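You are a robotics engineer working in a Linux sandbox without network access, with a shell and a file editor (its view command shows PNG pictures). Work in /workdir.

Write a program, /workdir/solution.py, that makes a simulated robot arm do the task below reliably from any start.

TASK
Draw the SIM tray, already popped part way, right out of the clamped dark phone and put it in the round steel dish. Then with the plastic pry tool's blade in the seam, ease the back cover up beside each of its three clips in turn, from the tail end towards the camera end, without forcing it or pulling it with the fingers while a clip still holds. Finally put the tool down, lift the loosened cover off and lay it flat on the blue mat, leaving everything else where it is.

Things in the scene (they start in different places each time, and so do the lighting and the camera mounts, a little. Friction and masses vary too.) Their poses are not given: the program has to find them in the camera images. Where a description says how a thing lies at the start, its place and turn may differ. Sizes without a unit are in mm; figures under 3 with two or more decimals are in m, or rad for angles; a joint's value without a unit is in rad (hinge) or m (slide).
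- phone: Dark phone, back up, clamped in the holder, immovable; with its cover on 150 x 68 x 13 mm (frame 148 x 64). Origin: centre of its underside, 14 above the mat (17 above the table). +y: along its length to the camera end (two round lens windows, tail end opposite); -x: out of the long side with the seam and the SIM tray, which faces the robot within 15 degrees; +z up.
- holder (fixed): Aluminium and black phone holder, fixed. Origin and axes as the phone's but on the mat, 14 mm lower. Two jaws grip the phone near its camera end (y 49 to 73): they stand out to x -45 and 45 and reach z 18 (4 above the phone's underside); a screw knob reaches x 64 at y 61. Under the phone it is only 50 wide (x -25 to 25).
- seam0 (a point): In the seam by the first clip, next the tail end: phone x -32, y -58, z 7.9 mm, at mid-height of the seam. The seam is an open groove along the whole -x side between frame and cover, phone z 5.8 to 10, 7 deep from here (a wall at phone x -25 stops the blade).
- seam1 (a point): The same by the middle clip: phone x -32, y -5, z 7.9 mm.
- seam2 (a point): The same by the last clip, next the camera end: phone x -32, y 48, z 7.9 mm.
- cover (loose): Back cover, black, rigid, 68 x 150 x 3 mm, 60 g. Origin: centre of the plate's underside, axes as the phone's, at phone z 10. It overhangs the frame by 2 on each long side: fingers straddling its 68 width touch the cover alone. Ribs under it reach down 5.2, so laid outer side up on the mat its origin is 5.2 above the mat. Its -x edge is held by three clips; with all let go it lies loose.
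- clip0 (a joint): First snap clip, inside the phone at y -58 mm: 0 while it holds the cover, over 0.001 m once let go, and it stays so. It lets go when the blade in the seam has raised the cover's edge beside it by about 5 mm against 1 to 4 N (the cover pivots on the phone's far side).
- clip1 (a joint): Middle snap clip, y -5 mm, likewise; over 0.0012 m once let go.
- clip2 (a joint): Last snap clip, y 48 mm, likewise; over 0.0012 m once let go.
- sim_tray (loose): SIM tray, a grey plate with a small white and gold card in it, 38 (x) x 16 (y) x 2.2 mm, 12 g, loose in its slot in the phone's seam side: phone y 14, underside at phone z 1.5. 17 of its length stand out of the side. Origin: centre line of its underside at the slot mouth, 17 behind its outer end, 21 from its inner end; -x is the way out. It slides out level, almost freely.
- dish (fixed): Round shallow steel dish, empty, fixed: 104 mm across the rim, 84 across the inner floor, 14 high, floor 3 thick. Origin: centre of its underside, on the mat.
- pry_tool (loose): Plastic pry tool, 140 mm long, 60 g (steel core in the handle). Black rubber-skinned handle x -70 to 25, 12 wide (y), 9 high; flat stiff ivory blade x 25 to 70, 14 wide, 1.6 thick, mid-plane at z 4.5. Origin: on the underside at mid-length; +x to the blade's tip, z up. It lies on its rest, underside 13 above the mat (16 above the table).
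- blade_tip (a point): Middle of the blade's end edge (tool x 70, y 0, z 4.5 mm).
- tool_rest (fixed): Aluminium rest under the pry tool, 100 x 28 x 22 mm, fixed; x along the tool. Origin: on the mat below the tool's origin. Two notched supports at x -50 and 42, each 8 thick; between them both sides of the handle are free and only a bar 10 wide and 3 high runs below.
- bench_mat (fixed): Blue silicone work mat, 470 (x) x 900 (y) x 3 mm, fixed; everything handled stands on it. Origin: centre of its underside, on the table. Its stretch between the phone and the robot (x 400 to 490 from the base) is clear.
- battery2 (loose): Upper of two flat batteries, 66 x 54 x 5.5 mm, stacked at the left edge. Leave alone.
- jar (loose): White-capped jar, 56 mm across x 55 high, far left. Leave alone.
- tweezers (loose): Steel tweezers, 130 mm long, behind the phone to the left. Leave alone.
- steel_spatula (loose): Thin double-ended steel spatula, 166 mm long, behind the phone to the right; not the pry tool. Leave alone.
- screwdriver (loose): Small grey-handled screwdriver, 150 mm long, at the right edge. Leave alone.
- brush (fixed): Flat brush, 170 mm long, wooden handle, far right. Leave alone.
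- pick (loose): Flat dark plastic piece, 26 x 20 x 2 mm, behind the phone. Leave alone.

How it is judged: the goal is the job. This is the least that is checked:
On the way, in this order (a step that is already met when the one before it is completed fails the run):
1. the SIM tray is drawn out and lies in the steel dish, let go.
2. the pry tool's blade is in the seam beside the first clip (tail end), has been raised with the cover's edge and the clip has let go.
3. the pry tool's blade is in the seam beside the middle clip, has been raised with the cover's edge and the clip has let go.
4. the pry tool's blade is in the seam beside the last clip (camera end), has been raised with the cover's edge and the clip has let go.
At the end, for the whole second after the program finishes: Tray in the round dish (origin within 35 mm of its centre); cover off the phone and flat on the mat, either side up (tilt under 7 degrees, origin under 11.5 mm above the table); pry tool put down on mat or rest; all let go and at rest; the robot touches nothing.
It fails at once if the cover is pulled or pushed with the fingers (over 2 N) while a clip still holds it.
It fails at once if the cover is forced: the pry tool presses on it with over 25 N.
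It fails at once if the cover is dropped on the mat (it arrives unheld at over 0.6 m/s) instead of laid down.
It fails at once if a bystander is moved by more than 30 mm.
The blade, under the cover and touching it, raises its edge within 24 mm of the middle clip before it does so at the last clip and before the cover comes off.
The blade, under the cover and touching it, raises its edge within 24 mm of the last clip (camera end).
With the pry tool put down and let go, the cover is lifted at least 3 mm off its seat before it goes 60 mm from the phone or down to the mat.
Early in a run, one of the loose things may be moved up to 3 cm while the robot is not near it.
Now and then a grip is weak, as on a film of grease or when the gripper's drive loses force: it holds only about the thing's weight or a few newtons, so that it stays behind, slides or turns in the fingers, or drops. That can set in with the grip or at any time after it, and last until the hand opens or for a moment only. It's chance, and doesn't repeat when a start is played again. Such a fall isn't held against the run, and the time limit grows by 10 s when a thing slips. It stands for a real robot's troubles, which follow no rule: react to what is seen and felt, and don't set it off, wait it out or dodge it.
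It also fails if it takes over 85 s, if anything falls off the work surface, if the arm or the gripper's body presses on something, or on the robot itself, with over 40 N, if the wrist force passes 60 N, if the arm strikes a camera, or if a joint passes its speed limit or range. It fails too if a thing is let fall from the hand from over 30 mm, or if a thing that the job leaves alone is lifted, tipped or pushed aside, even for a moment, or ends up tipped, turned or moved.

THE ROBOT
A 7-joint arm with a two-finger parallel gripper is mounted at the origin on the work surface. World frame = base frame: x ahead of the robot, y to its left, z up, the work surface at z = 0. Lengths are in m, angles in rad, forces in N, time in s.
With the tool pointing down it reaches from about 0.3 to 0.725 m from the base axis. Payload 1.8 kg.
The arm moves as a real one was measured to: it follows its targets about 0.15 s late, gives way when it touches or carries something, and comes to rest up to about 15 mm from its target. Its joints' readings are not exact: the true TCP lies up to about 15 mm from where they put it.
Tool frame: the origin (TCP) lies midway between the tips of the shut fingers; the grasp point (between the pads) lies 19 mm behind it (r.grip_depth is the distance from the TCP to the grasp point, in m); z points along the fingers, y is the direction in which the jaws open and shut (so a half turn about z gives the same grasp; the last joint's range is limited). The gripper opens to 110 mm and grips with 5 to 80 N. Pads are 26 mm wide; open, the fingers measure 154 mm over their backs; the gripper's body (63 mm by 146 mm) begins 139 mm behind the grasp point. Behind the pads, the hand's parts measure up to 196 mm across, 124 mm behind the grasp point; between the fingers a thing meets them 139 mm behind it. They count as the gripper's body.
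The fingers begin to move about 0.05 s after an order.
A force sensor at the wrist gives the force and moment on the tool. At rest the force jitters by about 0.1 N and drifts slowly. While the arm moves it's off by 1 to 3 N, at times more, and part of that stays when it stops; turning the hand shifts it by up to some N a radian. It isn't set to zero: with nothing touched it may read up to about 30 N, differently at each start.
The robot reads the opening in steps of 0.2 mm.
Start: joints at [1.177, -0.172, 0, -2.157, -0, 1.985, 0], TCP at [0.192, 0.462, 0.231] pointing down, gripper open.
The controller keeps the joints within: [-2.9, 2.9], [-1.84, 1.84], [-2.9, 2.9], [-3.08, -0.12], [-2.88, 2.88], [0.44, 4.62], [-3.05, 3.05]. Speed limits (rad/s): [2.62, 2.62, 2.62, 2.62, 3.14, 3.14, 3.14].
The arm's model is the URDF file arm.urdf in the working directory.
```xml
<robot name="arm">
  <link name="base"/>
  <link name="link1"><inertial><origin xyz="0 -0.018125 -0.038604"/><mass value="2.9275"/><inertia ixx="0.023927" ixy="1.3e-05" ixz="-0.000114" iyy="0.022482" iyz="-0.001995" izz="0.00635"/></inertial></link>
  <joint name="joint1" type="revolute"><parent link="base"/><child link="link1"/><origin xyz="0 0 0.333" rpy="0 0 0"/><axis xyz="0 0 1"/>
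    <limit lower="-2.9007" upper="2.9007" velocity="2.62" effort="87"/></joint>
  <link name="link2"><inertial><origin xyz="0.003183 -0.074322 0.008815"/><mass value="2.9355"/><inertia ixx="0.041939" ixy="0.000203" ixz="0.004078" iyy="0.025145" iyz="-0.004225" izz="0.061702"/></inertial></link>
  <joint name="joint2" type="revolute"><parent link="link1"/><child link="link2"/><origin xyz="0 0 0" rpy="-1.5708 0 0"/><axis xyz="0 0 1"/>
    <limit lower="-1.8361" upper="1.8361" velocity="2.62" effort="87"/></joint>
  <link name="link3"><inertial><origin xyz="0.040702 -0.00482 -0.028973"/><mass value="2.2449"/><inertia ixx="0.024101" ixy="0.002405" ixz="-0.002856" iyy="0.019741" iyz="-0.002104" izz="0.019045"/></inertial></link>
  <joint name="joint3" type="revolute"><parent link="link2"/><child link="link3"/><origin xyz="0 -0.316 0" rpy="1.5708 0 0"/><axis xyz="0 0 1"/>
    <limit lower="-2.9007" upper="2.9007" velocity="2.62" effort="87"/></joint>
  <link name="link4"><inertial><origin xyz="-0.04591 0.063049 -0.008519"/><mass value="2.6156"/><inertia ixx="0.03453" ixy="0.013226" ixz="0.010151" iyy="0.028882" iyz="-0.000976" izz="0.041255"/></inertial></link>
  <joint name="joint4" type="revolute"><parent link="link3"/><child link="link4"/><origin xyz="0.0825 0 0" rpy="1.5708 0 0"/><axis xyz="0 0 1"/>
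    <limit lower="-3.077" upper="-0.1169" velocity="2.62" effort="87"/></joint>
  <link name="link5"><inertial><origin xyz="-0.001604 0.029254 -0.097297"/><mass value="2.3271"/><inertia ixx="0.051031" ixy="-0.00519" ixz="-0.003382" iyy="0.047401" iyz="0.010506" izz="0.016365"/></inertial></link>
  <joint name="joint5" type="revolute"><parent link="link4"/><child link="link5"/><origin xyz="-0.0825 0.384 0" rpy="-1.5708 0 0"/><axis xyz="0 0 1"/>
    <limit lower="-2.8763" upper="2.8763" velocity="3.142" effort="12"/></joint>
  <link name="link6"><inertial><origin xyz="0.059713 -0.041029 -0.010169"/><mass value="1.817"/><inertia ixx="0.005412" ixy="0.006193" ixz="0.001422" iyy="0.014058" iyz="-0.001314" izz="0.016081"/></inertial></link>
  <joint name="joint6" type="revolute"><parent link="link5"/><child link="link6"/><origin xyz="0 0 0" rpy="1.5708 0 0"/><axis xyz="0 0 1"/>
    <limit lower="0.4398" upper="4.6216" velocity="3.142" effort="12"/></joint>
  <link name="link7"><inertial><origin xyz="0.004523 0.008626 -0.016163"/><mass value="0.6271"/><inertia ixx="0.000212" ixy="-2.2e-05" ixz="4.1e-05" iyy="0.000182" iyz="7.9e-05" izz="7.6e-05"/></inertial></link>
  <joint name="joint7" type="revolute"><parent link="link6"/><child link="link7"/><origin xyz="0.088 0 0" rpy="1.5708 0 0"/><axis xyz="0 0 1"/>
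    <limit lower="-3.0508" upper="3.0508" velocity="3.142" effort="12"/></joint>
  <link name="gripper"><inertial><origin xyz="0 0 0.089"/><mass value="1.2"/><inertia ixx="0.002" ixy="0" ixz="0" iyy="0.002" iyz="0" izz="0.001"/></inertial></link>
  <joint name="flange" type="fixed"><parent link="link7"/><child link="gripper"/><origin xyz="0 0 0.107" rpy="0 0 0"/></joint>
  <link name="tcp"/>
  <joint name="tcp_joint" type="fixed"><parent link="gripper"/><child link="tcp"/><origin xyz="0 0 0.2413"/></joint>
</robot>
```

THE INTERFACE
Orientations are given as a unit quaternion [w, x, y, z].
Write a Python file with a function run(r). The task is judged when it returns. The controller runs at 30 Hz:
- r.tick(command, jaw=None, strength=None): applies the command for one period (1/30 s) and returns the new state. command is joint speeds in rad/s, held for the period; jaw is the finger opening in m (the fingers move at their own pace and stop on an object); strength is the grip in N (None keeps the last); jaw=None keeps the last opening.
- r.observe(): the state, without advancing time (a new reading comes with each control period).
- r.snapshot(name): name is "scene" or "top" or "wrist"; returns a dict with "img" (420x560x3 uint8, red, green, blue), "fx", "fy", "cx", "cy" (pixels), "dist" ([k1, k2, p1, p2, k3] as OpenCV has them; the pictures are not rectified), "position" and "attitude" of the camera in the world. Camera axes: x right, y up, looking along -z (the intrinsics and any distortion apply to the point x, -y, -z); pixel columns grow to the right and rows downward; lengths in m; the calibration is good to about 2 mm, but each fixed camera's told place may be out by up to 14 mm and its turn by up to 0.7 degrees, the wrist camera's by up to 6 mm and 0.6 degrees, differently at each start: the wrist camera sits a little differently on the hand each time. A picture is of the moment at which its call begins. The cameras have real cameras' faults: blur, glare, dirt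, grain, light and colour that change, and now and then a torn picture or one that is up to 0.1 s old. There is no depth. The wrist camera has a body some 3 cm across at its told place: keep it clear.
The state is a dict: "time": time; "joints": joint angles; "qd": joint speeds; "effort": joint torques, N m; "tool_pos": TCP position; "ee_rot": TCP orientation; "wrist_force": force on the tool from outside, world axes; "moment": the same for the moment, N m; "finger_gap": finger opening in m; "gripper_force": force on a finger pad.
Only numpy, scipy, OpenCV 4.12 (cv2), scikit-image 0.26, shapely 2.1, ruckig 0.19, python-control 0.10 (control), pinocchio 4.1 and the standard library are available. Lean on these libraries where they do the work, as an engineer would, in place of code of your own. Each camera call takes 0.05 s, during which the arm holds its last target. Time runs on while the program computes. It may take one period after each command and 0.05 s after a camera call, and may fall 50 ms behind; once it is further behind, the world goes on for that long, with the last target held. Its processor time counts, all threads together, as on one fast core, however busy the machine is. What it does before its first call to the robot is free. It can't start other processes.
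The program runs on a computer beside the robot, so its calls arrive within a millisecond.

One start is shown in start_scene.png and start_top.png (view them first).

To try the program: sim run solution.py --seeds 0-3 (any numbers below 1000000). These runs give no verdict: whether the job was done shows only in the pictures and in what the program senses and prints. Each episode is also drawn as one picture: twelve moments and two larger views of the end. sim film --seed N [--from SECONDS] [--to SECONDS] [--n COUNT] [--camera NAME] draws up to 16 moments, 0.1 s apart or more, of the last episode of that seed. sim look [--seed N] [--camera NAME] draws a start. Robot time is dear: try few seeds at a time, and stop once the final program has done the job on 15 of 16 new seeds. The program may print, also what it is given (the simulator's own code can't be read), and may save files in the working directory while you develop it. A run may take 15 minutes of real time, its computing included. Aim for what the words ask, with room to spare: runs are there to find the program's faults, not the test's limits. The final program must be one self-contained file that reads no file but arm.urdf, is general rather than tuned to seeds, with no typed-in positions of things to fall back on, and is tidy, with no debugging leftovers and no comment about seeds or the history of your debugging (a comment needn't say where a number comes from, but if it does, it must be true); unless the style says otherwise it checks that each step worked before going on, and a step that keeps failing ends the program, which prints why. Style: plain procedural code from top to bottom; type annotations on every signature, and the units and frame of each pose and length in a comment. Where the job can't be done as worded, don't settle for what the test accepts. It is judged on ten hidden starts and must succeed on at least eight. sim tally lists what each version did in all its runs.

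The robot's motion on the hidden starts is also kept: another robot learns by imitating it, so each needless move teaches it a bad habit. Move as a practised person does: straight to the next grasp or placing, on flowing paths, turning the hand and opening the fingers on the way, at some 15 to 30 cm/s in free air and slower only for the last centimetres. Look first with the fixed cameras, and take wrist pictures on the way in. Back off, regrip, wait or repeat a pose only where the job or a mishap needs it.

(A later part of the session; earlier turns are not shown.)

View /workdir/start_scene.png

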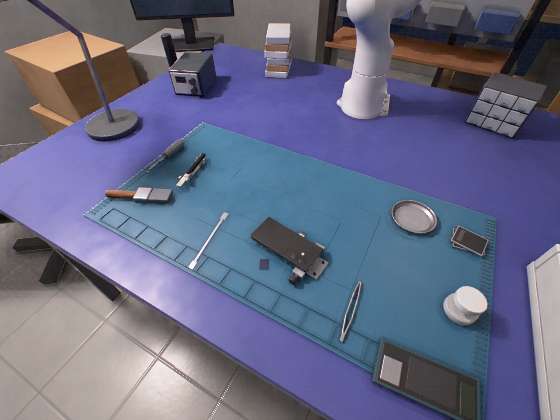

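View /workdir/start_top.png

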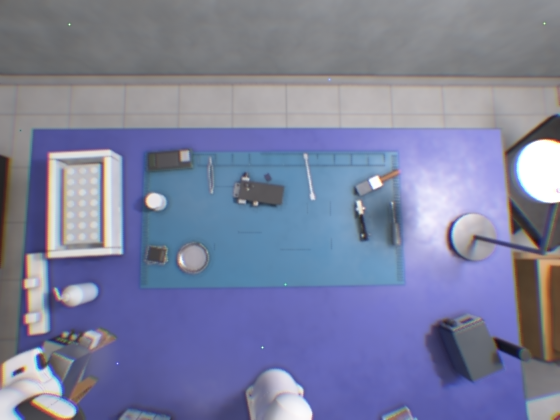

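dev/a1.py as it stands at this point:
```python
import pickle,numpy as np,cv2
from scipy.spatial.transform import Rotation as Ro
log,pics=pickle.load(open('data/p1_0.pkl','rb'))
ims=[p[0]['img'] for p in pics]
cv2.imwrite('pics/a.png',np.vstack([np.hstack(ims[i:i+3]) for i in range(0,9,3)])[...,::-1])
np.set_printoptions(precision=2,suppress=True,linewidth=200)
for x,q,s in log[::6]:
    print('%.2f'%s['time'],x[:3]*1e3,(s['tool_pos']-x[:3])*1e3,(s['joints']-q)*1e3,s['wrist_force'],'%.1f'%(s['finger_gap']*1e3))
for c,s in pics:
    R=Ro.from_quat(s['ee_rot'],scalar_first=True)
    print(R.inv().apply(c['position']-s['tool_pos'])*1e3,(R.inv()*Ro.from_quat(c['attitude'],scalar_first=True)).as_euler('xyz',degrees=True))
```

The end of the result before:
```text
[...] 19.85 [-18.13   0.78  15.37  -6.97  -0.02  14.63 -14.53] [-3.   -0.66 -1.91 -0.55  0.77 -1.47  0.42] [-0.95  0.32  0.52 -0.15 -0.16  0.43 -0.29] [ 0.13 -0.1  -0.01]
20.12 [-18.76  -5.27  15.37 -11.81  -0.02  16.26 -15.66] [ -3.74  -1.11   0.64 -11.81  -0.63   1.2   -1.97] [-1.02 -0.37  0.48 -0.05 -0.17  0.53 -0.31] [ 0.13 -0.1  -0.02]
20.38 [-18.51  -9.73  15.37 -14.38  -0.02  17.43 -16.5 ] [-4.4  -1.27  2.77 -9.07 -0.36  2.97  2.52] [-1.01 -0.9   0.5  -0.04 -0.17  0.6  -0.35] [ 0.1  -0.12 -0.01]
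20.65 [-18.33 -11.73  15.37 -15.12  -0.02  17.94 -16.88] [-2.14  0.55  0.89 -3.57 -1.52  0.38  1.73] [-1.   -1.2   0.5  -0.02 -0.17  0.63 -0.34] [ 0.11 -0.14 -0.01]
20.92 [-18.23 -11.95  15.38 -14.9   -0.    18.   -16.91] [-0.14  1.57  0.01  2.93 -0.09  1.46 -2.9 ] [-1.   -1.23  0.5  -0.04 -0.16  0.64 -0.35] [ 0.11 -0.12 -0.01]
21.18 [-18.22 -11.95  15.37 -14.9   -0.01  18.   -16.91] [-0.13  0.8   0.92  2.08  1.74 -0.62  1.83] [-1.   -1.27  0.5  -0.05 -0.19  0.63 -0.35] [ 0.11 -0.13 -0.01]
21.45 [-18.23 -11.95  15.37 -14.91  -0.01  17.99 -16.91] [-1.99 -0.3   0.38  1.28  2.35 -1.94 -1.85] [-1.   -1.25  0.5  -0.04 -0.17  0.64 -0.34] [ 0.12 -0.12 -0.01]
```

```bash
cd /workdir; cat > dev/a3.py <<'E'
import pickle,numpy as np,pinocchio as pin
np.set_printoptions(precision=3,suppress=True,linewidth=200)
M=pin.buildModelFromUrdf('arm.urdf');D=M.createData()
log,pics=pickle.load(open('data/p1_0.pkl','rb'))
Q=np.array([l[1] for l in log])
for fr in('tcp','gripper'):
 F=M.getFrameId(fr)
 for dl in (0,.25,.5,.75,1,1.25,1.5,2):
  A=[];b=[]
  for k in range(3,len(log)):
    s=log[k][2];q=s['joints'];i=int(dl);f=dl-i
    e=Q[k-i]*(1-f)+Q[k-i-1]*f-q;v=s['qd']
    J=pin.computeFrameJacobian(M,D,q,F,pin.LOCAL_WORLD_ALIGNED)
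    Jt=J[:3].T@J[:3];Jr=J[3:].T@J[3:]
    A.append(np.c_[np.diag(e),Jt@e,Jr@e,-np.diag(v),-Jt@v,-Jr@v,np.eye(7)])
    b.append(s['effort']-pin.computeGeneralizedGravity(M,D,q))
  A=np.vstack(A);b=np.concatenate(b);x=np.linalg.lstsq(A,b,rcond=None)[0]
  print(fr,dl,np.std(A@x-b).round(3),x[:9],x[9:18],x[18:])
E
python dev/a3.py
```

```text
tcp 0 0.268 [  71.041   71.645   70.021   15.048 6725.305   27.867   15.327  199.437   -1.987] [ 12.079  12.016 -18.214   3.529  11.151   4.817   2.609  14.251  -0.416] [ 0.561 -0.376 -0.409  0.418  0.021  0.088 -0.11 ]
tcp 0.25 0.264 [  75.977   73.584   70.16    16.551 6576.057   28.087   15.637  207.372   -1.833] [ 12.149  11.945 -18.515   3.777  10.849   4.692   2.54   13.539  -0.355] [ 0.652 -0.363 -0.413  0.412  0.022  0.08  -0.105]
tcp 0.5 0.263 [  80.378   75.424   70.355   18.12  6400.197   28.271   15.929  215.885   -1.657] [ 12.075  11.827 -18.865   4.017  10.524   4.556   2.462  12.765  -0.291] [ 0.732 -0.349 -0.418  0.405  0.023  0.072 -0.1  ]
tcp 0.75 0.263 [  83.547   77.136   70.637   19.734 6207.215   28.423   16.203  224.89    -1.475] [ 11.789  11.659 -19.283   4.243  10.178   4.41    2.377  11.911  -0.23 ] [ 0.789 -0.336 -0.424  0.397  0.024  0.063 -0.096]
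tcp 1 0.265 [  84.475   78.697   71.058   21.361 6016.268   28.555   16.456  234.13    -1.311] [ 11.214  11.438 -19.795   4.448   9.81    4.253   2.284  10.944  -0.175] [ 0.803 -0.322 -0.433  0.39   0.024  0.055 -0.091]
tcp 1.25 0.269 [  82.952   80.006   71.372   22.687 5870.026   28.671   16.643  241.213   -1.201] [ 10.374  11.118 -20.2     4.555   9.549   4.072   2.177   9.643  -0.137] [ 0.772 -0.312 -0.44   0.385  0.025  0.049 -0.088]
tcp 1.5 0.274 [  78.883   81.175   71.833   23.958 5757.358   28.787   16.812  247.878   -1.141] [  9.33   10.751 -20.683   4.631   9.277   3.881   2.065   8.207  -0.109] [ 0.694 -0.302 -0.449  0.381  0.024  0.043 -0.086]
tcp 2 0.289 [  61.408   83.06    73.392   26.194 5714.427   29.052   17.091  258.04    -1.233] [  6.763   9.875 -21.89    4.673   8.689   3.459   1.827   4.859  -0.094] [ 0.362 -0.289 -0.478  0.378  0.023  0.034 -0.084]
gripper 0 0.177 [  13.783   41.997   45.983   16.575 6739.507   24.788   12.362  428.662    4.697] [ 4.499  8.333  5.217  4.636  0.556  3.222  2.104 41.489  0.862] [-0.473 -0.432  0.097  0.568 -0.018  0.196 -0.064]
gripper 0.25 0.16 [  17.182   41.501   45.416   17.865 6212.368   24.988   12.325  461.06     5.61 ] [ 4.831  8.17   5.293  4.897  0.258  3.13   2.015 41.845  0.999] [-0.409 -0.417  0.108  0.56  -0.015  0.186 -0.055]
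gripper 0.5 0.141 [  21.44    40.549   44.896   19.185 5576.787   25.13    12.22   497.988    6.686] [ 5.21   7.957  5.272  5.155 -0.069  3.028  1.917 42.184  1.152] [-0.329 -0.401  0.116  0.551 -0.013  0.176 -0.044]
gripper 0.75 0.12 [  26.585   39.043   44.456   20.499 4814.371   25.207   12.034  540.261    7.951] [ 5.619  7.691  5.106  5.403 -0.426  2.915  1.808 42.484  1.319] [-0.234 -0.383  0.123  0.54  -0.01   0.165 -0.032]
gripper 1 0.097 [  32.457   36.888   44.16    21.757 3908.585   25.214   11.757  588.665    9.425] [ 6.017  7.374  4.722  5.633 -0.811  2.791  1.69  42.695  1.501] [-0.125 -0.363  0.126  0.526 -0.007  0.152 -0.019]
gripper 1.25 0.077 [  36.964   35.062   43.883   22.703 3112.19    25.214   11.497  629.883   10.679] [ 6.181  7.091  4.364  5.747 -1.071  2.648  1.574 41.467  1.622] [-0.041 -0.347  0.129  0.514 -0.005  0.142 -0.008]
gripper 1.5 0.057 [  41.29    32.801   43.808   23.504 2230.604   25.171   11.174  674.82    12.043] [ 6.252  6.792  3.764  5.824 -1.329  2.497  1.455 39.877  1.738] [ 0.039 -0.33   0.128  0.501 -0.003  0.13   0.004]
gripper 2 0.041 [ 46.651  27.263  44.905  24.453 299.641  24.996  10.375 771.969  14.951] [ 5.927  6.204  1.488  5.838 -1.799  2.17   1.214 35.023  1.928] [ 0.135 -0.296  0.101  0.472  0.001  0.107  0.029]
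```

```bash
cd /workdir; cat > dev/plot.py <<'E'
import numpy as np,cv2
COL=[(200,0,0),(0,150,0),(0,0,220),(0,150,200),(180,0,180),(120,120,0),(0,0,0)]
def plot(panels,fn,W=1600,H=220,dots=False):
    out=[]
    for name,t,Y,*lim in panels:
        Y=np.asarray(Y,float).reshape(len(t),-1);t=np.asarray(t)
        im=np.full((H,W,3),255,'u1');lo,hi=lim[0] if lim else (np.nanmin(Y),np.nanmax(Y)+1e-9)
        def ticks(a,b,n):
            s=10**np.floor(np.log10((b-a)/n));s*=min([m for m in(1,2,5,10) if (b-a)/(s*m)<=n]);return np.arange(np.ceil(a/s)*s,b,s)
        X=lambda x:(50+(x-t.min())/(np.ptp(t)+1e-9)*(W-60)); Z=lambda y:H-15-(np.clip(y,lo,hi)-lo)/(hi-lo)*(H-25)
        for y in ticks(lo,hi,8): cv2.line(im,(50,int(Z(y))),(W,int(Z(y))),(220,)*3);cv2.putText(im,'%g'%round(y,5),(2,int(Z(y))+4),0,.4,(0,0,0))
        for x in ticks(t.min(),t.max()+1e-9,W//50): cv2.line(im,(int(X(x)),0),(int(X(x)),H-15),(220,)*3);cv2.putText(im,'%g'%round(x,5),(int(X(x))-8,H-3),0,.4,(0,0,0))
        for j in range(Y.shape[1]):
            P=np.c_[X(t),Z(Y[:,j])].astype('i4')
            if dots:
                for p in P: cv2.circle(im,tuple(map(int,p)),1,COL[j],-1)
            else: cv2.polylines(im,[P],False,COL[j],1,cv2.LINE_AA)
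        cv2.putText(im,name,(55,14),0,.5,(0,0,0));out.append(im)
    cv2.imwrite(fn,np.vstack(out)[...,::-1])
E
cat > dev/a4.py <<'E'
import pickle,sys,numpy as np,pinocchio as pin
from plot import plot
from scipy.signal import savgol_filter as sg
np.set_printoptions(precision=3,suppress=True,linewidth=200)
M=pin.buildModelFromUrdf('arm.urdf');D=M.createData()
log,pics=pickle.load(open('data/p1_0.pkl','rb'))
S=[l[2] for l in log];t=np.array([s['time'] for s in S]);q=np.array([s['joints'] for s in S]);v=np.gradient(q,t,axis=0);a=np.gradient(v,t,axis=0)
res=np.array([s['effort']-pin.rnea(M,D,q[k],v[k],a[k]) for k,s in enumerate(S)])
P=[]
for j in range(7):
    m=abs(v[:,j])>.003
    if m.sum()>10:
        A=np.c_[np.sign(v[m,j]),v[m,j],a[m,j],np.ones(m.sum())];x=np.linalg.lstsq(A,res[m,j],rcond=None)[0];print(j+1,x,np.std(A@x-res[m,j]))
        P.append(('j%d'%(j+1),np.arcsinh(v[:,j]/.01),res[:,j]-x[2]*a[:,j]))
plot(P,'pics/a.png',900,200,True)
E
python dev/a4.py
```

View /workdir/pics/a.png

```text
1 [ 0.469  0.424  0.138 -0.469] 0.14902798246154395
2 [ 1.58   0.152  0.257 -1.029] 0.10164546116066131
3 [ 0.858 -0.07  -0.825  0.089] 0.14857375739796244
4 [0.695 0.33  0.107 0.729] 0.09157218287755421
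6 [ 0.847 -0.067  0.012  0.024] 0.031244882405551715
7 [0.378 0.05  0.047 0.02 ] 0.018312146602039774
```

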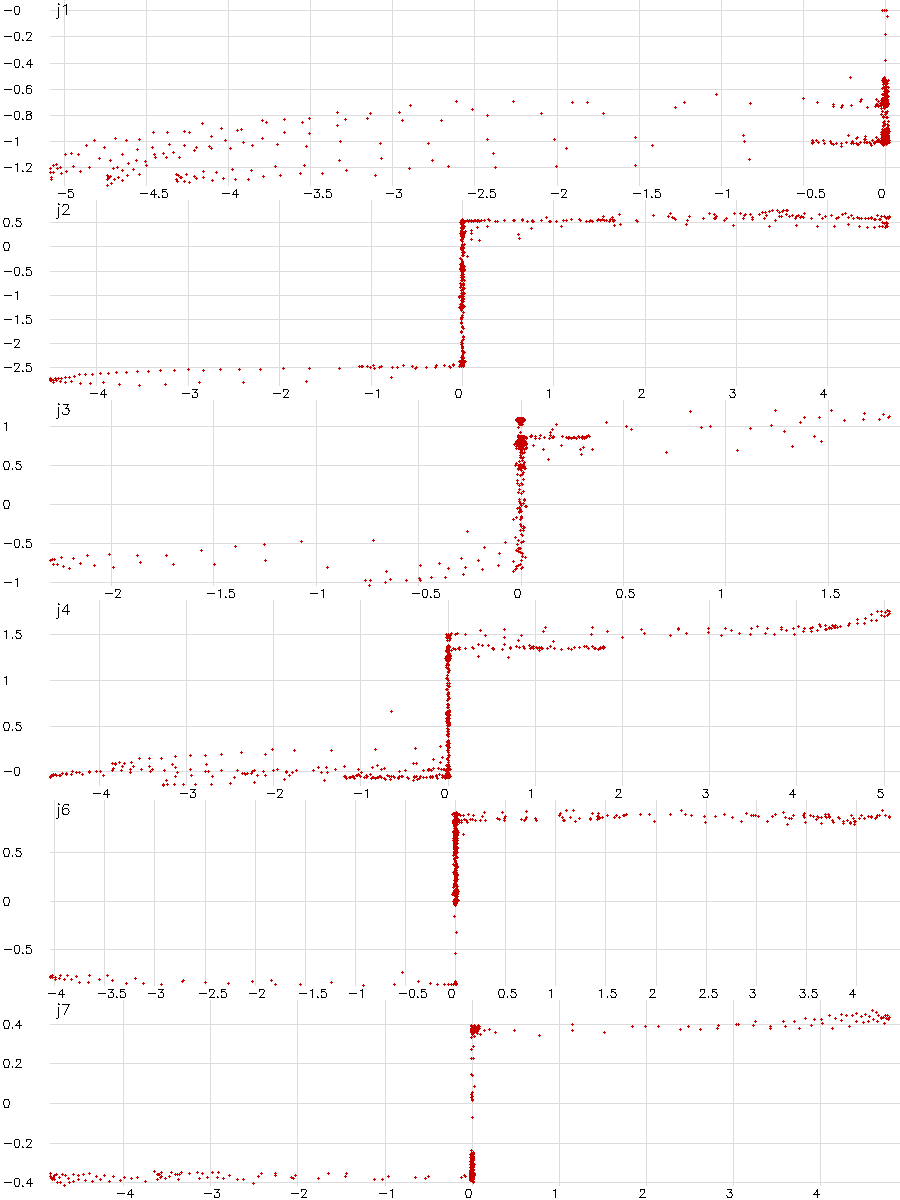

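```bash
cd /workdir; cat > dev/mock.py <<'E'
import numpy as np,pinocchio as pin
from scipy.spatial.transform import Rotation as Ro
M=pin.buildModelFromUrdf('/workdir/arm.urdf');D=M.createData();FG=M.getFrameId('gripper');FT=M.getFrameId('tcp')
class Mock:
    def __init__(s,fs=1.,delay=.063,bias=1.):
        s.q=np.array([1.177,-.172,0,-2.157,0,1.985,0]);s.v=np.zeros(7);s.t=0;s.tg=s.q.copy();s.h=[s.q.copy()]*int(delay*600);s.tau=np.zeros(7)
        s.f=np.array([1.0,1.5,.86,.7,.8,.85,.38])*fs;s.b=np.array([0,-1,0,.7,0,0,0])*bias;s.lam=np.zeros(7)
    def step(s,c,n):
        dt=1/600
        for _ in range(n):
            s.tg=s.tg+c*dt;s.h.append(s.tg);tg=s.h.pop(0)
            J=pin.computeFrameJacobian(M,D,s.q,FG,pin.LOCAL_WORLD_ALIGNED)
            K=np.diag([40,30,50,25,35,25,10.])+J.T@np.diag([750]*3+[15]*3)@J;B=np.diag([4,6,5,5,3,2,1.])+J.T@np.diag([37]*3+[2]*3)@J
            s.tau=K@(tg-s.q)-B@s.v;g=pin.computeGeneralizedGravity(M,D,s.q).copy();s.eff=s.tau+g
            Mm=pin.crba(M,D,s.q)+np.diag([.15,.2,.15,.12,.05,.05,.05]);Mi=np.linalg.inv(Mm)
            v=s.v+dt*Mi@(s.tau+g-pin.nonLinearEffects(M,D,s.q,s.v)-s.b-np.array([.4,.2,.2,.3,0,0,.05])*s.v+s.lam)
            for it in range(3):
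                for j in range(7):
                    l=min(max(s.lam[j]-v[j]/(dt*Mi[j,j]),-s.f[j]),s.f[j]);v+=dt*Mi[:,j]*(l-s.lam[j]);s.lam[j]=l
            s.v=v;s.q=s.q+v*dt;s.t+=dt
    def tick(s,c,jaw=None,strength=None): s.step(np.array(c),20);return s.observe()
    def snapshot(s,n): s.step(np.zeros(7),30)
    def observe(s):
        pin.framesForwardKinematics(M,D,s.q)
        return dict(time=s.t,joints=s.q.copy(),qd=s.v+np.random.randn(7)*.002,effort=getattr(s,'eff',pin.computeGeneralizedGravity(M,D,s.q)).copy(),tool_pos=D.oMf[FT].translation.copy(),ee_rot=Ro.from_matrix(D.oMf[FT].rotation).as_quat(scalar_first=True),wrist_force=np.zeros(3),moment=np.zeros(3),finger_gap=.1,gripper_force=0)
E
cat > dev/ctl.py <<'E'
import numpy as np,pinocchio as pin
from types import SimpleNamespace
from scipy.spatial.transform import Rotation
MODEL=pin.buildModelFromUrdf('/workdir/arm.urdf');DATA=MODEL.createData();FLANGE=MODEL.getFrameId('gripper');TCP=MODEL.getFrameId('tcp')
DT=1/30;DELAY=.063
KQ=np.diag([40,30,50,25,35,25,10.]);KX=np.diag([750]*3+[15.]*3);DQ=np.diag([4.4,6.2,5.2,5.3,3,2,1.05]);DX=np.diag([37]*3+[2.]*3)
ROTOR=np.array([.15,.2,.15,.12,.05,.05,.05]);FRICTION=np.array([1.0,1.5,.86,.7,.8,.85,.38]);BIAS=np.array([0,-1,0,.7,0,0,0])
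P=dict(fc=.9,v0=.004,lam=4.,ki=3.,kp=0.,learn=.15)
def down(y): return Rotation.from_euler('z',y).as_matrix()@np.diag([1.,-1,-1])
def ik(q,x):
    q=q.copy();R=down(x[3]);i=[0,1,3,4,5,6]
    for _ in range(3):
        J=pin.computeFrameJacobian(MODEL,DATA,q,TCP,pin.LOCAL_WORLD_ALIGNED);T=pin.updateFramePlacement(MODEL,DATA,TCP)
        q[i]+=np.linalg.solve(J[:,i],np.r_[x[:3]-T.translation,pin.log3(R@T.rotation.T)])
    return q
def start(r):
    s=r.observe();R=Rotation.from_quat(s['ee_rot'],scalar_first=True).as_matrix()
    x=np.r_[s['tool_pos'],np.arctan2(R[1,0],R[0,0])]
    return SimpleNamespace(r=r,s=s,goal=x,strokes=[],target=np.array([1.177,-0.172,0,-2.157,0,1.985,0]),q=s['joints']*[1,1,0,1,1,1,1],integ=np.zeros(7),jaw=None,grip=None,log=[],level=np.array([BIAS-FRICTION,BIAS+FRICTION]),v=np.zeros(7),free=True)
def ref(a,t):
    x=a.goal.copy()
    for t0,T,d in a.strokes:
        u=min(max((t-t0)/T,0),1);x-=d*(1-u**3*(10-15*u+6*u*u))
    return x
def stroke(a,goal,T,delay=0):
    goal=np.array(goal,float);a.strokes.append((a.s['time']+delay+DELAY,T,goal-a.goal));a.goal=goal
def tick(a):
    s=a.s=a.r.observe();t=s['time'];q=s['joints']
    a.q=ik(a.q,ref(a,t));tl=t+DT+DELAY
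    q0=ik(a.q,ref(a,tl-DT));q1=ik(q0,ref(a,tl));q2=ik(q1,ref(a,tl+DT))
    v=(q2-q0)/(2*DT);acc=(q2-2*q1+q0)/DT**2;e=a.q-q
    J=pin.computeFrameJacobian(MODEL,DATA,q1,FLANGE,pin.LOCAL_WORLD_ALIGNED);K=KQ+J.T@KX@J
    tau=pin.rnea(MODEL,DATA,q1,v,acc)-pin.computeGeneralizedGravity(MODEL,DATA,q1)+ROTOR*acc+(DQ+J.T@DX@J)@v
    way=np.clip((v+P['lam']*e)/P['v0'],-1,1)
    if a.free: a.integ+=P['ki']*DT*(K@np.clip(e,-.003,.003))
    a.integ=np.clip(a.integ,-FRICTION,FRICTION)
    tau+=BIAS+P['fc']*FRICTION*way+a.integ
    tg=q1+np.linalg.solve(K,tau)+P['kp']*e
    c=np.clip((tg-a.target)/DT,-2,2);a.target=a.target+c*DT
    a.s=a.r.tick(c,jaw=a.jaw,strength=a.grip);a.log.append((ref(a,a.s['time']),a.target.copy(),a.s))
def wait(a,T):
    t=a.s['time']+T
    while a.s['time']<t: tick(a)
def move(a,g,T,hold=0): stroke(a,g,T);wait(a,T+DELAY+hold)
def course(a):
    stroke(a,[.455,-.105,.09,-.23],2.6);wait(a,2.0);move(a,[.455,-.105,.06,-.23],1,.5)
    move(a,[.435,-.100,.06,-.23],.8,.4);move(a,[.435,-.100,.066,-.23],1,.4);move(a,[.435,-.100,.06,-.23],.5,.3)
    move(a,[.447,-.048,.06,-.23],.9,.3);move(a,[.447,-.048,.066,-.23],1,.3);move(a,[.447,-.048,.06,-.23],.5,.3)
    move(a,[.6,.2,.08,.3],1.8,.3);move(a,[.6,.2,.05,.3],.8,.3);move(a,[.602,.199,.05,.3],.3,.6)
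E
cat > dev/t1.py <<'E'
import numpy as np,ctl,mock,itertools
from plot import plot
from multiprocessing import Pool
def go(p,**k):
    ctl.P.update(p);a=ctl.start(mock.Mock(**k));ctl.course(a)
    t=np.array([l[2]['time'] for l in a.log]);e=np.array([l[2]['tool_pos']-l[0][:3] for l in a.log])*1e3
    m=((t>3)&(t<10.5))|(t>13);c=np.diff([l[1] for l in a.log],2,axis=0)
    return t,e,np.sqrt((e[m]**2).sum(1).mean()),np.abs(c[m[2:]]).mean()*1e3
def f(p): return p,[np.round(go(p,**k)[2:],2).tolist() for k in(dict(),dict(fs=1.25,bias=.5,delay=.045),dict(fs=.75,bias=1.4,delay=.08))]
if __name__=='__main__':
    G=[dict(fc=fc,v0=v0,lam=lam,ki=ki,kp=kp) for fc in(.75,.95) for v0,lam in((.004,1),(.004,3),(.01,4)) for ki in(2,5) for kp in(0,.5)]
    for x in Pool(4).map(f,G): print(x)
E
OMP_NUM_THREADS=1 python dev/t1.py
```

```text
({'fc': 0.75, 'v0': 0.004, 'lam': 1, 'ki': 2, 'kp': 0}, [[1.82, 0.53], [3.37, 0.44], [0.84, 0.58]])
({'fc': 0.75, 'v0': 0.004, 'lam': 1, 'ki': 2, 'kp': 0.5}, [[1.43, 0.55], [2.42, 0.48], [0.68, 0.61]])
({'fc': 0.75, 'v0': 0.004, 'lam': 1, 'ki': 5, 'kp': 0}, [[2.07, 0.55], [2.7, 0.49], [1.01, 0.59]])
({'fc': 0.75, 'v0': 0.004, 'lam': 1, 'ki': 5, 'kp': 0.5}, [[1.32, 0.57], [2.09, 0.55], [0.91, 0.63]])
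({'fc': 0.75, 'v0': 0.004, 'lam': 3, 'ki': 2, 'kp': 0}, [[1.7, 0.45], [3.15, 0.44], [0.61, 0.58]])
({'fc': 0.75, 'v0': 0.004, 'lam': 3, 'ki': 2, 'kp': 0.5}, [[1.17, 0.52], [2.36, 0.45], [0.48, 0.63]])
({'fc': 0.75, 'v0': 0.004, 'lam': 3, 'ki': 5, 'kp': 0}, [[1.57, 0.48], [2.78, 0.52], [0.66, 0.69]])
({'fc': 0.75, 'v0': 0.004, 'lam': 3, 'ki': 5, 'kp': 0.5}, [[1.06, 0.58], [2.18, 0.5], [0.62, 0.69]])
({'fc': 0.75, 'v0': 0.01, 'lam': 4, 'ki': 2, 'kp': 0}, [[1.91, 0.37], [3.34, 0.34], [0.73, 0.41]])
({'fc': 0.75, 'v0': 0.01, 'lam': 4, 'ki': 2, 'kp': 0.5}, [[1.33, 0.4], [2.44, 0.36], [0.61, 0.45]])
({'fc': 0.75, 'v0': 0.01, 'lam': 4, 'ki': 5, 'kp': 0}, [[1.8, 0.4], [3.19, 0.39], [1.05, 0.5]])
({'fc': 0.75, 'v0': 0.01, 'lam': 4, 'ki': 5, 'kp': 0.5}, [[1.14, 0.45], [2.24, 0.4], [0.74, 0.52]])
({'fc': 0.95, 'v0': 0.004, 'lam': 1, 'ki': 2, 'kp': 0}, [[0.92, 0.69], [2.43, 0.62], [1.42, 1.01]])
({'fc': 0.95, 'v0': 0.004, 'lam': 1, 'ki': 2, 'kp': 0.5}, [[0.4, 0.68], [1.76, 0.67], [1.08, 0.98]])
({'fc': 0.95, 'v0': 0.004, 'lam': 1, 'ki': 5, 'kp': 0}, [[0.93, 0.68], [2.33, 0.64], [1.59, 1.01]])
({'fc': 0.95, 'v0': 0.004, 'lam': 1, 'ki': 5, 'kp': 0.5}, [[0.73, 0.72], [1.69, 0.62], [1.31, 1.06]])
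({'fc': 0.95, 'v0': 0.004, 'lam': 3, 'ki': 2, 'kp': 0}, [[0.43, 0.6], [2.21, 0.58], [1.13, 2.08]])
({'fc': 0.95, 'v0': 0.004, 'lam': 3, 'ki': 2, 'kp': 0.5}, [[0.34, 0.64], [1.5, 0.57], [1.5, 3.32]])
({'fc': 0.95, 'v0': 0.004, 'lam': 3, 'ki': 5, 'kp': 0}, [[0.65, 0.66], [2.33, 0.74], [1.21, 2.18]])
({'fc': 0.95, 'v0': 0.004, 'lam': 3, 'ki': 5, 'kp': 0.5}, [[0.54, 0.72], [1.29, 0.66], [1.85, 3.61]])
({'fc': 0.95, 'v0': 0.01, 'lam': 4, 'ki': 2, 'kp': 0}, [[0.63, 0.47], [2.43, 0.45], [1.09, 1.02]])
({'fc': 0.95, 'v0': 0.01, 'lam': 4, 'ki': 2, 'kp': 0.5}, [[0.52, 0.49], [1.71, 0.43], [1.16, 1.26]])
({'fc': 0.95, 'v0': 0.01, 'lam': 4, 'ki': 5, 'kp': 0}, [[0.93, 0.57], [2.21, 0.54], [1.16, 1.12]])
({'fc': 0.95, 'v0': 0.01, 'lam': 4, 'ki': 5, 'kp': 0.5}, [[0.87, 0.55], [1.48, 0.52], [1.43, 1.23]])
```

```bash
cd /workdir; cat > dev/vis.py <<'E'
import numpy as np,cv2
from types import SimpleNamespace
from scipy.spatial.transform import Rotation
cv2.setNumThreads(1)
def view_of(shot):
    R=Rotation.from_quat(shot['attitude'],scalar_first=True).as_matrix()@np.diag([1.,-1,-1])
    return SimpleNamespace(img=shot['img'],pos=np.array(shot['position']),rot=R,f=np.array([shot['fx'],shot['fy']]),c=np.array([shot['cx'],shot['cy']]),dist=shot['dist'])
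def project(v,P):
    p=(P-v.pos)@v.rot;x=p[...,0]/p[...,2];y=p[...,1]/p[...,2];r=np.minimum(x*x+y*y,1.5);k1,k2,p1,p2,k3=v.dist
    g=1+r*(k1+r*(k2+r*k3))
    return np.stack([x*g+2*p1*x*y+p2*(r+2*x*x),y*g+p1*(r+2*y*y)+2*p2*x*y],-1)*v.f+v.c
def plan_view(v,centre,half,z,res):
    n=(np.array(half)/res).astype(int)
    xs=centre[0]+res*np.arange(-n[0],n[0]+1);ys=centre[1]+res*np.arange(-n[1],n[1]+1)
    X,Y=np.meshgrid(xs,ys,indexing='ij');uv=project(v,np.stack([X,Y,np.full_like(X,z)],-1)).astype('f4')
    img=cv2.remap(cv2.GaussianBlur(v.img,(0,0),.8),uv[...,0],uv[...,1],cv2.INTER_LINEAR,borderMode=cv2.BORDER_REPLICATE)
    k=.006/res
    bg=cv2.resize(cv2.medianBlur(cv2.resize(img,None,fx=1/k,fy=1/k,interpolation=cv2.INTER_AREA),31),img.shape[1::-1]).astype('f4')
    img=img.astype('f4')
    def blue(i): return (i[...,1]+i[...,2])/2
    def tint(i): return (blue(i)-i[...,0])/(blue(i)+10)
    light=np.clip((blue(img)-blue(bg))/(.35*np.minimum(blue(bg),265-blue(bg))+8),-1,1)
    grey=np.clip(1.3*(1-tint(img)/np.maximum(tint(bg),.05))-.15,0,1)
    return xs,ys,light,grey,img
# (channel, weight, x0,x1,y0,y1) boxes or (channel, weight, radius) discs
def box(X,Y,x0,x1,y0,y1,res): return np.clip(np.minimum(X-x0,x1-X)/res+.5,0,1)*np.clip(np.minimum(Y-y0,y1-Y)/res+.5,0,1)
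def stencil(kind,yaw,res):
    g=np.arange(-int(.095/res),int(.095/res)+1)*res*1e3;A,B=np.meshgrid(g,g,indexing='ij');c,s=np.cos(yaw),np.sin(yaw);X=c*A+s*B;Y=c*B-s*A;r=res*1e3
    def part(b,m):
        i=box(X,Y,*b,r);o=box(X,Y,b[0]-m,b[1]+m,b[2]-m,b[3]+m,r)-i;return i/i.sum(),o/o.sum()
    if kind=='cover':
        i,o=part((-34,34,-75,75),10);L,G=-.5*(i-o),.5*(i-o)
    if kind=='tool':
        i,o=part((-70,25,-6,6),8);j,p=part((25,70,-7,7),8);L=-.4*(i-o)+.25*(j-i)*.5+.15*(j-p);G=.12*(i-o)+.08*(j-p)
    if kind=='dish':
        R=np.hypot(X,Y);i=((R<50)&(R>20))*1.;o=((R>54)&(R<68))*1.;G=i/i.sum()-o/o.sum();L=0*G
    return L.astype('f4'),G.astype('f4')
def scores(pv,kind,yaws,res):
    out=[]
    for y in yaws:
        L,G=stencil(kind,y,res);out.append(cv2.filter2D(pv[2],-1,L)+cv2.filter2D(pv[3],-1,G))
    out=np.array(out);return out.max(0),yaws[out.argmax(0)]
YAWS=dict(cover=np.radians(np.arange(-30,31,6)),tool=np.radians(np.arange(-60,61,6)),dish=np.zeros(1))
def survey(views,dbg=None):
    res=.003;pvs=[plan_view(v,(.54,0),(.24,.46),.022,res) for v in views];xs,ys=pvs[0][:2];out={}
    ok=(np.hypot(*np.meshgrid(xs,ys,indexing='ij'))<.76)
    for kind in YAWS:
        S=[scores(pv,kind,YAWS[kind],res) for pv in pvs];k=cv2.getStructuringElement(cv2.MORPH_ELLIPSE,(17,17))
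        tot=sum(cv2.dilate(s[0],k) for s in S)*ok;i,j=np.unravel_index(tot.argmax(),tot.shape);found=[]
        I,J=np.indices(tot.shape);near=np.hypot(I-i,J-j)<12
        for s,y in S:
            a,b=np.unravel_index((s*near).argmax(),s.shape);found.append([xs[a],ys[b],y[a,b],s[a,b]])
        found=np.array(found);out[kind]=(np.average(found[:,:3],0,found[:,3].clip(.01)**2),found,tot.max(),(tot*(np.hypot(I-i,J-j)>35)).max())
    return out
E
cat > dev/t2.py <<'E'
import pickle,time,sys,os,numpy as np,vis
np.set_printoptions(precision=3,suppress=True,linewidth=200)
for i in range(int(sys.argv[1])):
    d=pickle.load(open(f'data/s0_{i}.pkl','rb'));t=time.process_time()
    o=vis.survey([vis.view_of(d[n]) for n in('top','scene')])
    print(i,'%.2f'%(time.process_time()-t),*[f"{k} {v[0]} d{np.hypot(*(v[1][0]-v[1][1])[:2])*1e3:.0f} {v[1][:,3].round(2)} {v[2]:.2f}/{v[3]:.2f} |" for k,v in o.items()])
E
python dev/t2.py 12
```

```text
0 0.58 cover [ 0.492 -0.132 -0.209] d35 [0.54 0.55] 1.08/0.89 | tool [ 0.55   0.217 -0.314] d24 [0.59 0.69] 1.29/0.77 | dish [ 0.547 -0.312  0.   ] d15 [0.86 0.96] 1.81/1.13 |
1 0.49 cover [0.679 0.075 0.209] d28 [0.53 0.62] 1.14/0.66 | tool [ 0.561 -0.195  0.105] d28 [0.55 0.7 ] 1.25/0.65 | dish [0.559 0.209 0.   ] d34 [0.76 0.93] 1.69/1.02 |
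2 0.49 cover [ 0.574  0.079 -0.209] d18 [0.57 0.52] 1.10/0.77 | tool [0.573 0.294 0.209] d15 [0.56 0.7 ] 1.25/0.65 | dish [ 0.473 -0.282  0.   ] d27 [0.88 0.96] 1.84/1.13 |
3 0.49 cover [0.566 0.055 0.105] d9 [0.52 0.51] 1.03/0.77 | tool [ 0.507  0.226 -0.105] d13 [0.56 0.66] 1.23/0.75 | dish [ 0.413 -0.26   0.   ] d28 [0.89 0.96] 1.85/1.14 |
4 0.50 cover [ 0.539  0.048 -0.209] d15 [0.59 0.4 ] 1.00/0.69 | tool [ 0.43  -0.349  0.419] d18 [0.64 0.7 ] 1.35/0.59 | dish [0.448 0.264 0.   ] d3 [0.9  0.97] 1.87/1.08 |
5 0.49 cover [ 0.655  0.014 -0.105] d12 [0.47 0.53] 1.01/0.64 | tool [ 0.438 -0.343  0.477] d19 [0.6  0.67] 1.26/0.72 | dish [0.529 0.299 0.   ] d8 [0.83 0.98] 1.81/0.99 |
6 0.51 cover [ 0.478 -0.042 -0.105] d3 [0.61 0.43] 1.04/0.82 | tool [ 0.479 -0.298  0.628] d9 [0.6  0.63] 1.23/0.69 | dish [0.423 0.294 0.   ] d13 [0.92 0.97] 1.89/1.10 |
7 0.50 cover [ 0.555  0.081 -0.105] d13 [0.56 0.53] 1.09/0.82 | tool [ 0.489 -0.225 -0.314] d13 [0.58 0.61] 1.19/0.69 | dish [0.485 0.263 0.   ] d9 [0.9  0.97] 1.87/1.14 |
8 0.51 cover [0.627 0.104 0.153] d7 [0.52 0.56] 1.08/0.69 | tool [ 0.537 -0.203 -0.419] d9 [0.56 0.42] 0.97/0.74 | dish [0.525 0.331 0.   ] d21 [0.86 0.96] 1.83/1.13 |
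9 0.53 cover [ 0.506 -0.101  0.209] d31 [0.48 0.53] 1.00/0.66 | tool [0.484 0.214 0.   ] d21 [0.5 0.7] 1.20/0.85 | dish [ 0.572 -0.243  0.   ] d13 [0.9  0.98] 1.88/1.16 |
10 0.55 cover [ 0.577  0.077 -0.209] d9 [0.54 0.59] 1.13/0.64 | tool [0.462 0.311 0.   ] d9 [0.57 0.63] 1.20/0.86 | dish [ 0.497 -0.173  0.   ] d15 [0.86 0.95] 1.81/1.09 |
11 0.55 cover [ 0.436  0.376 -0.327] d26 [0.35 0.37] 0.71/0.69 | tool [ 0.54   0.284 -0.524] d11 [0.51 0.68] 1.19/0.76 | dish [ 0.501 -0.327  0.   ] d18 [0.92 0.96] 1.88/0.96 |
```

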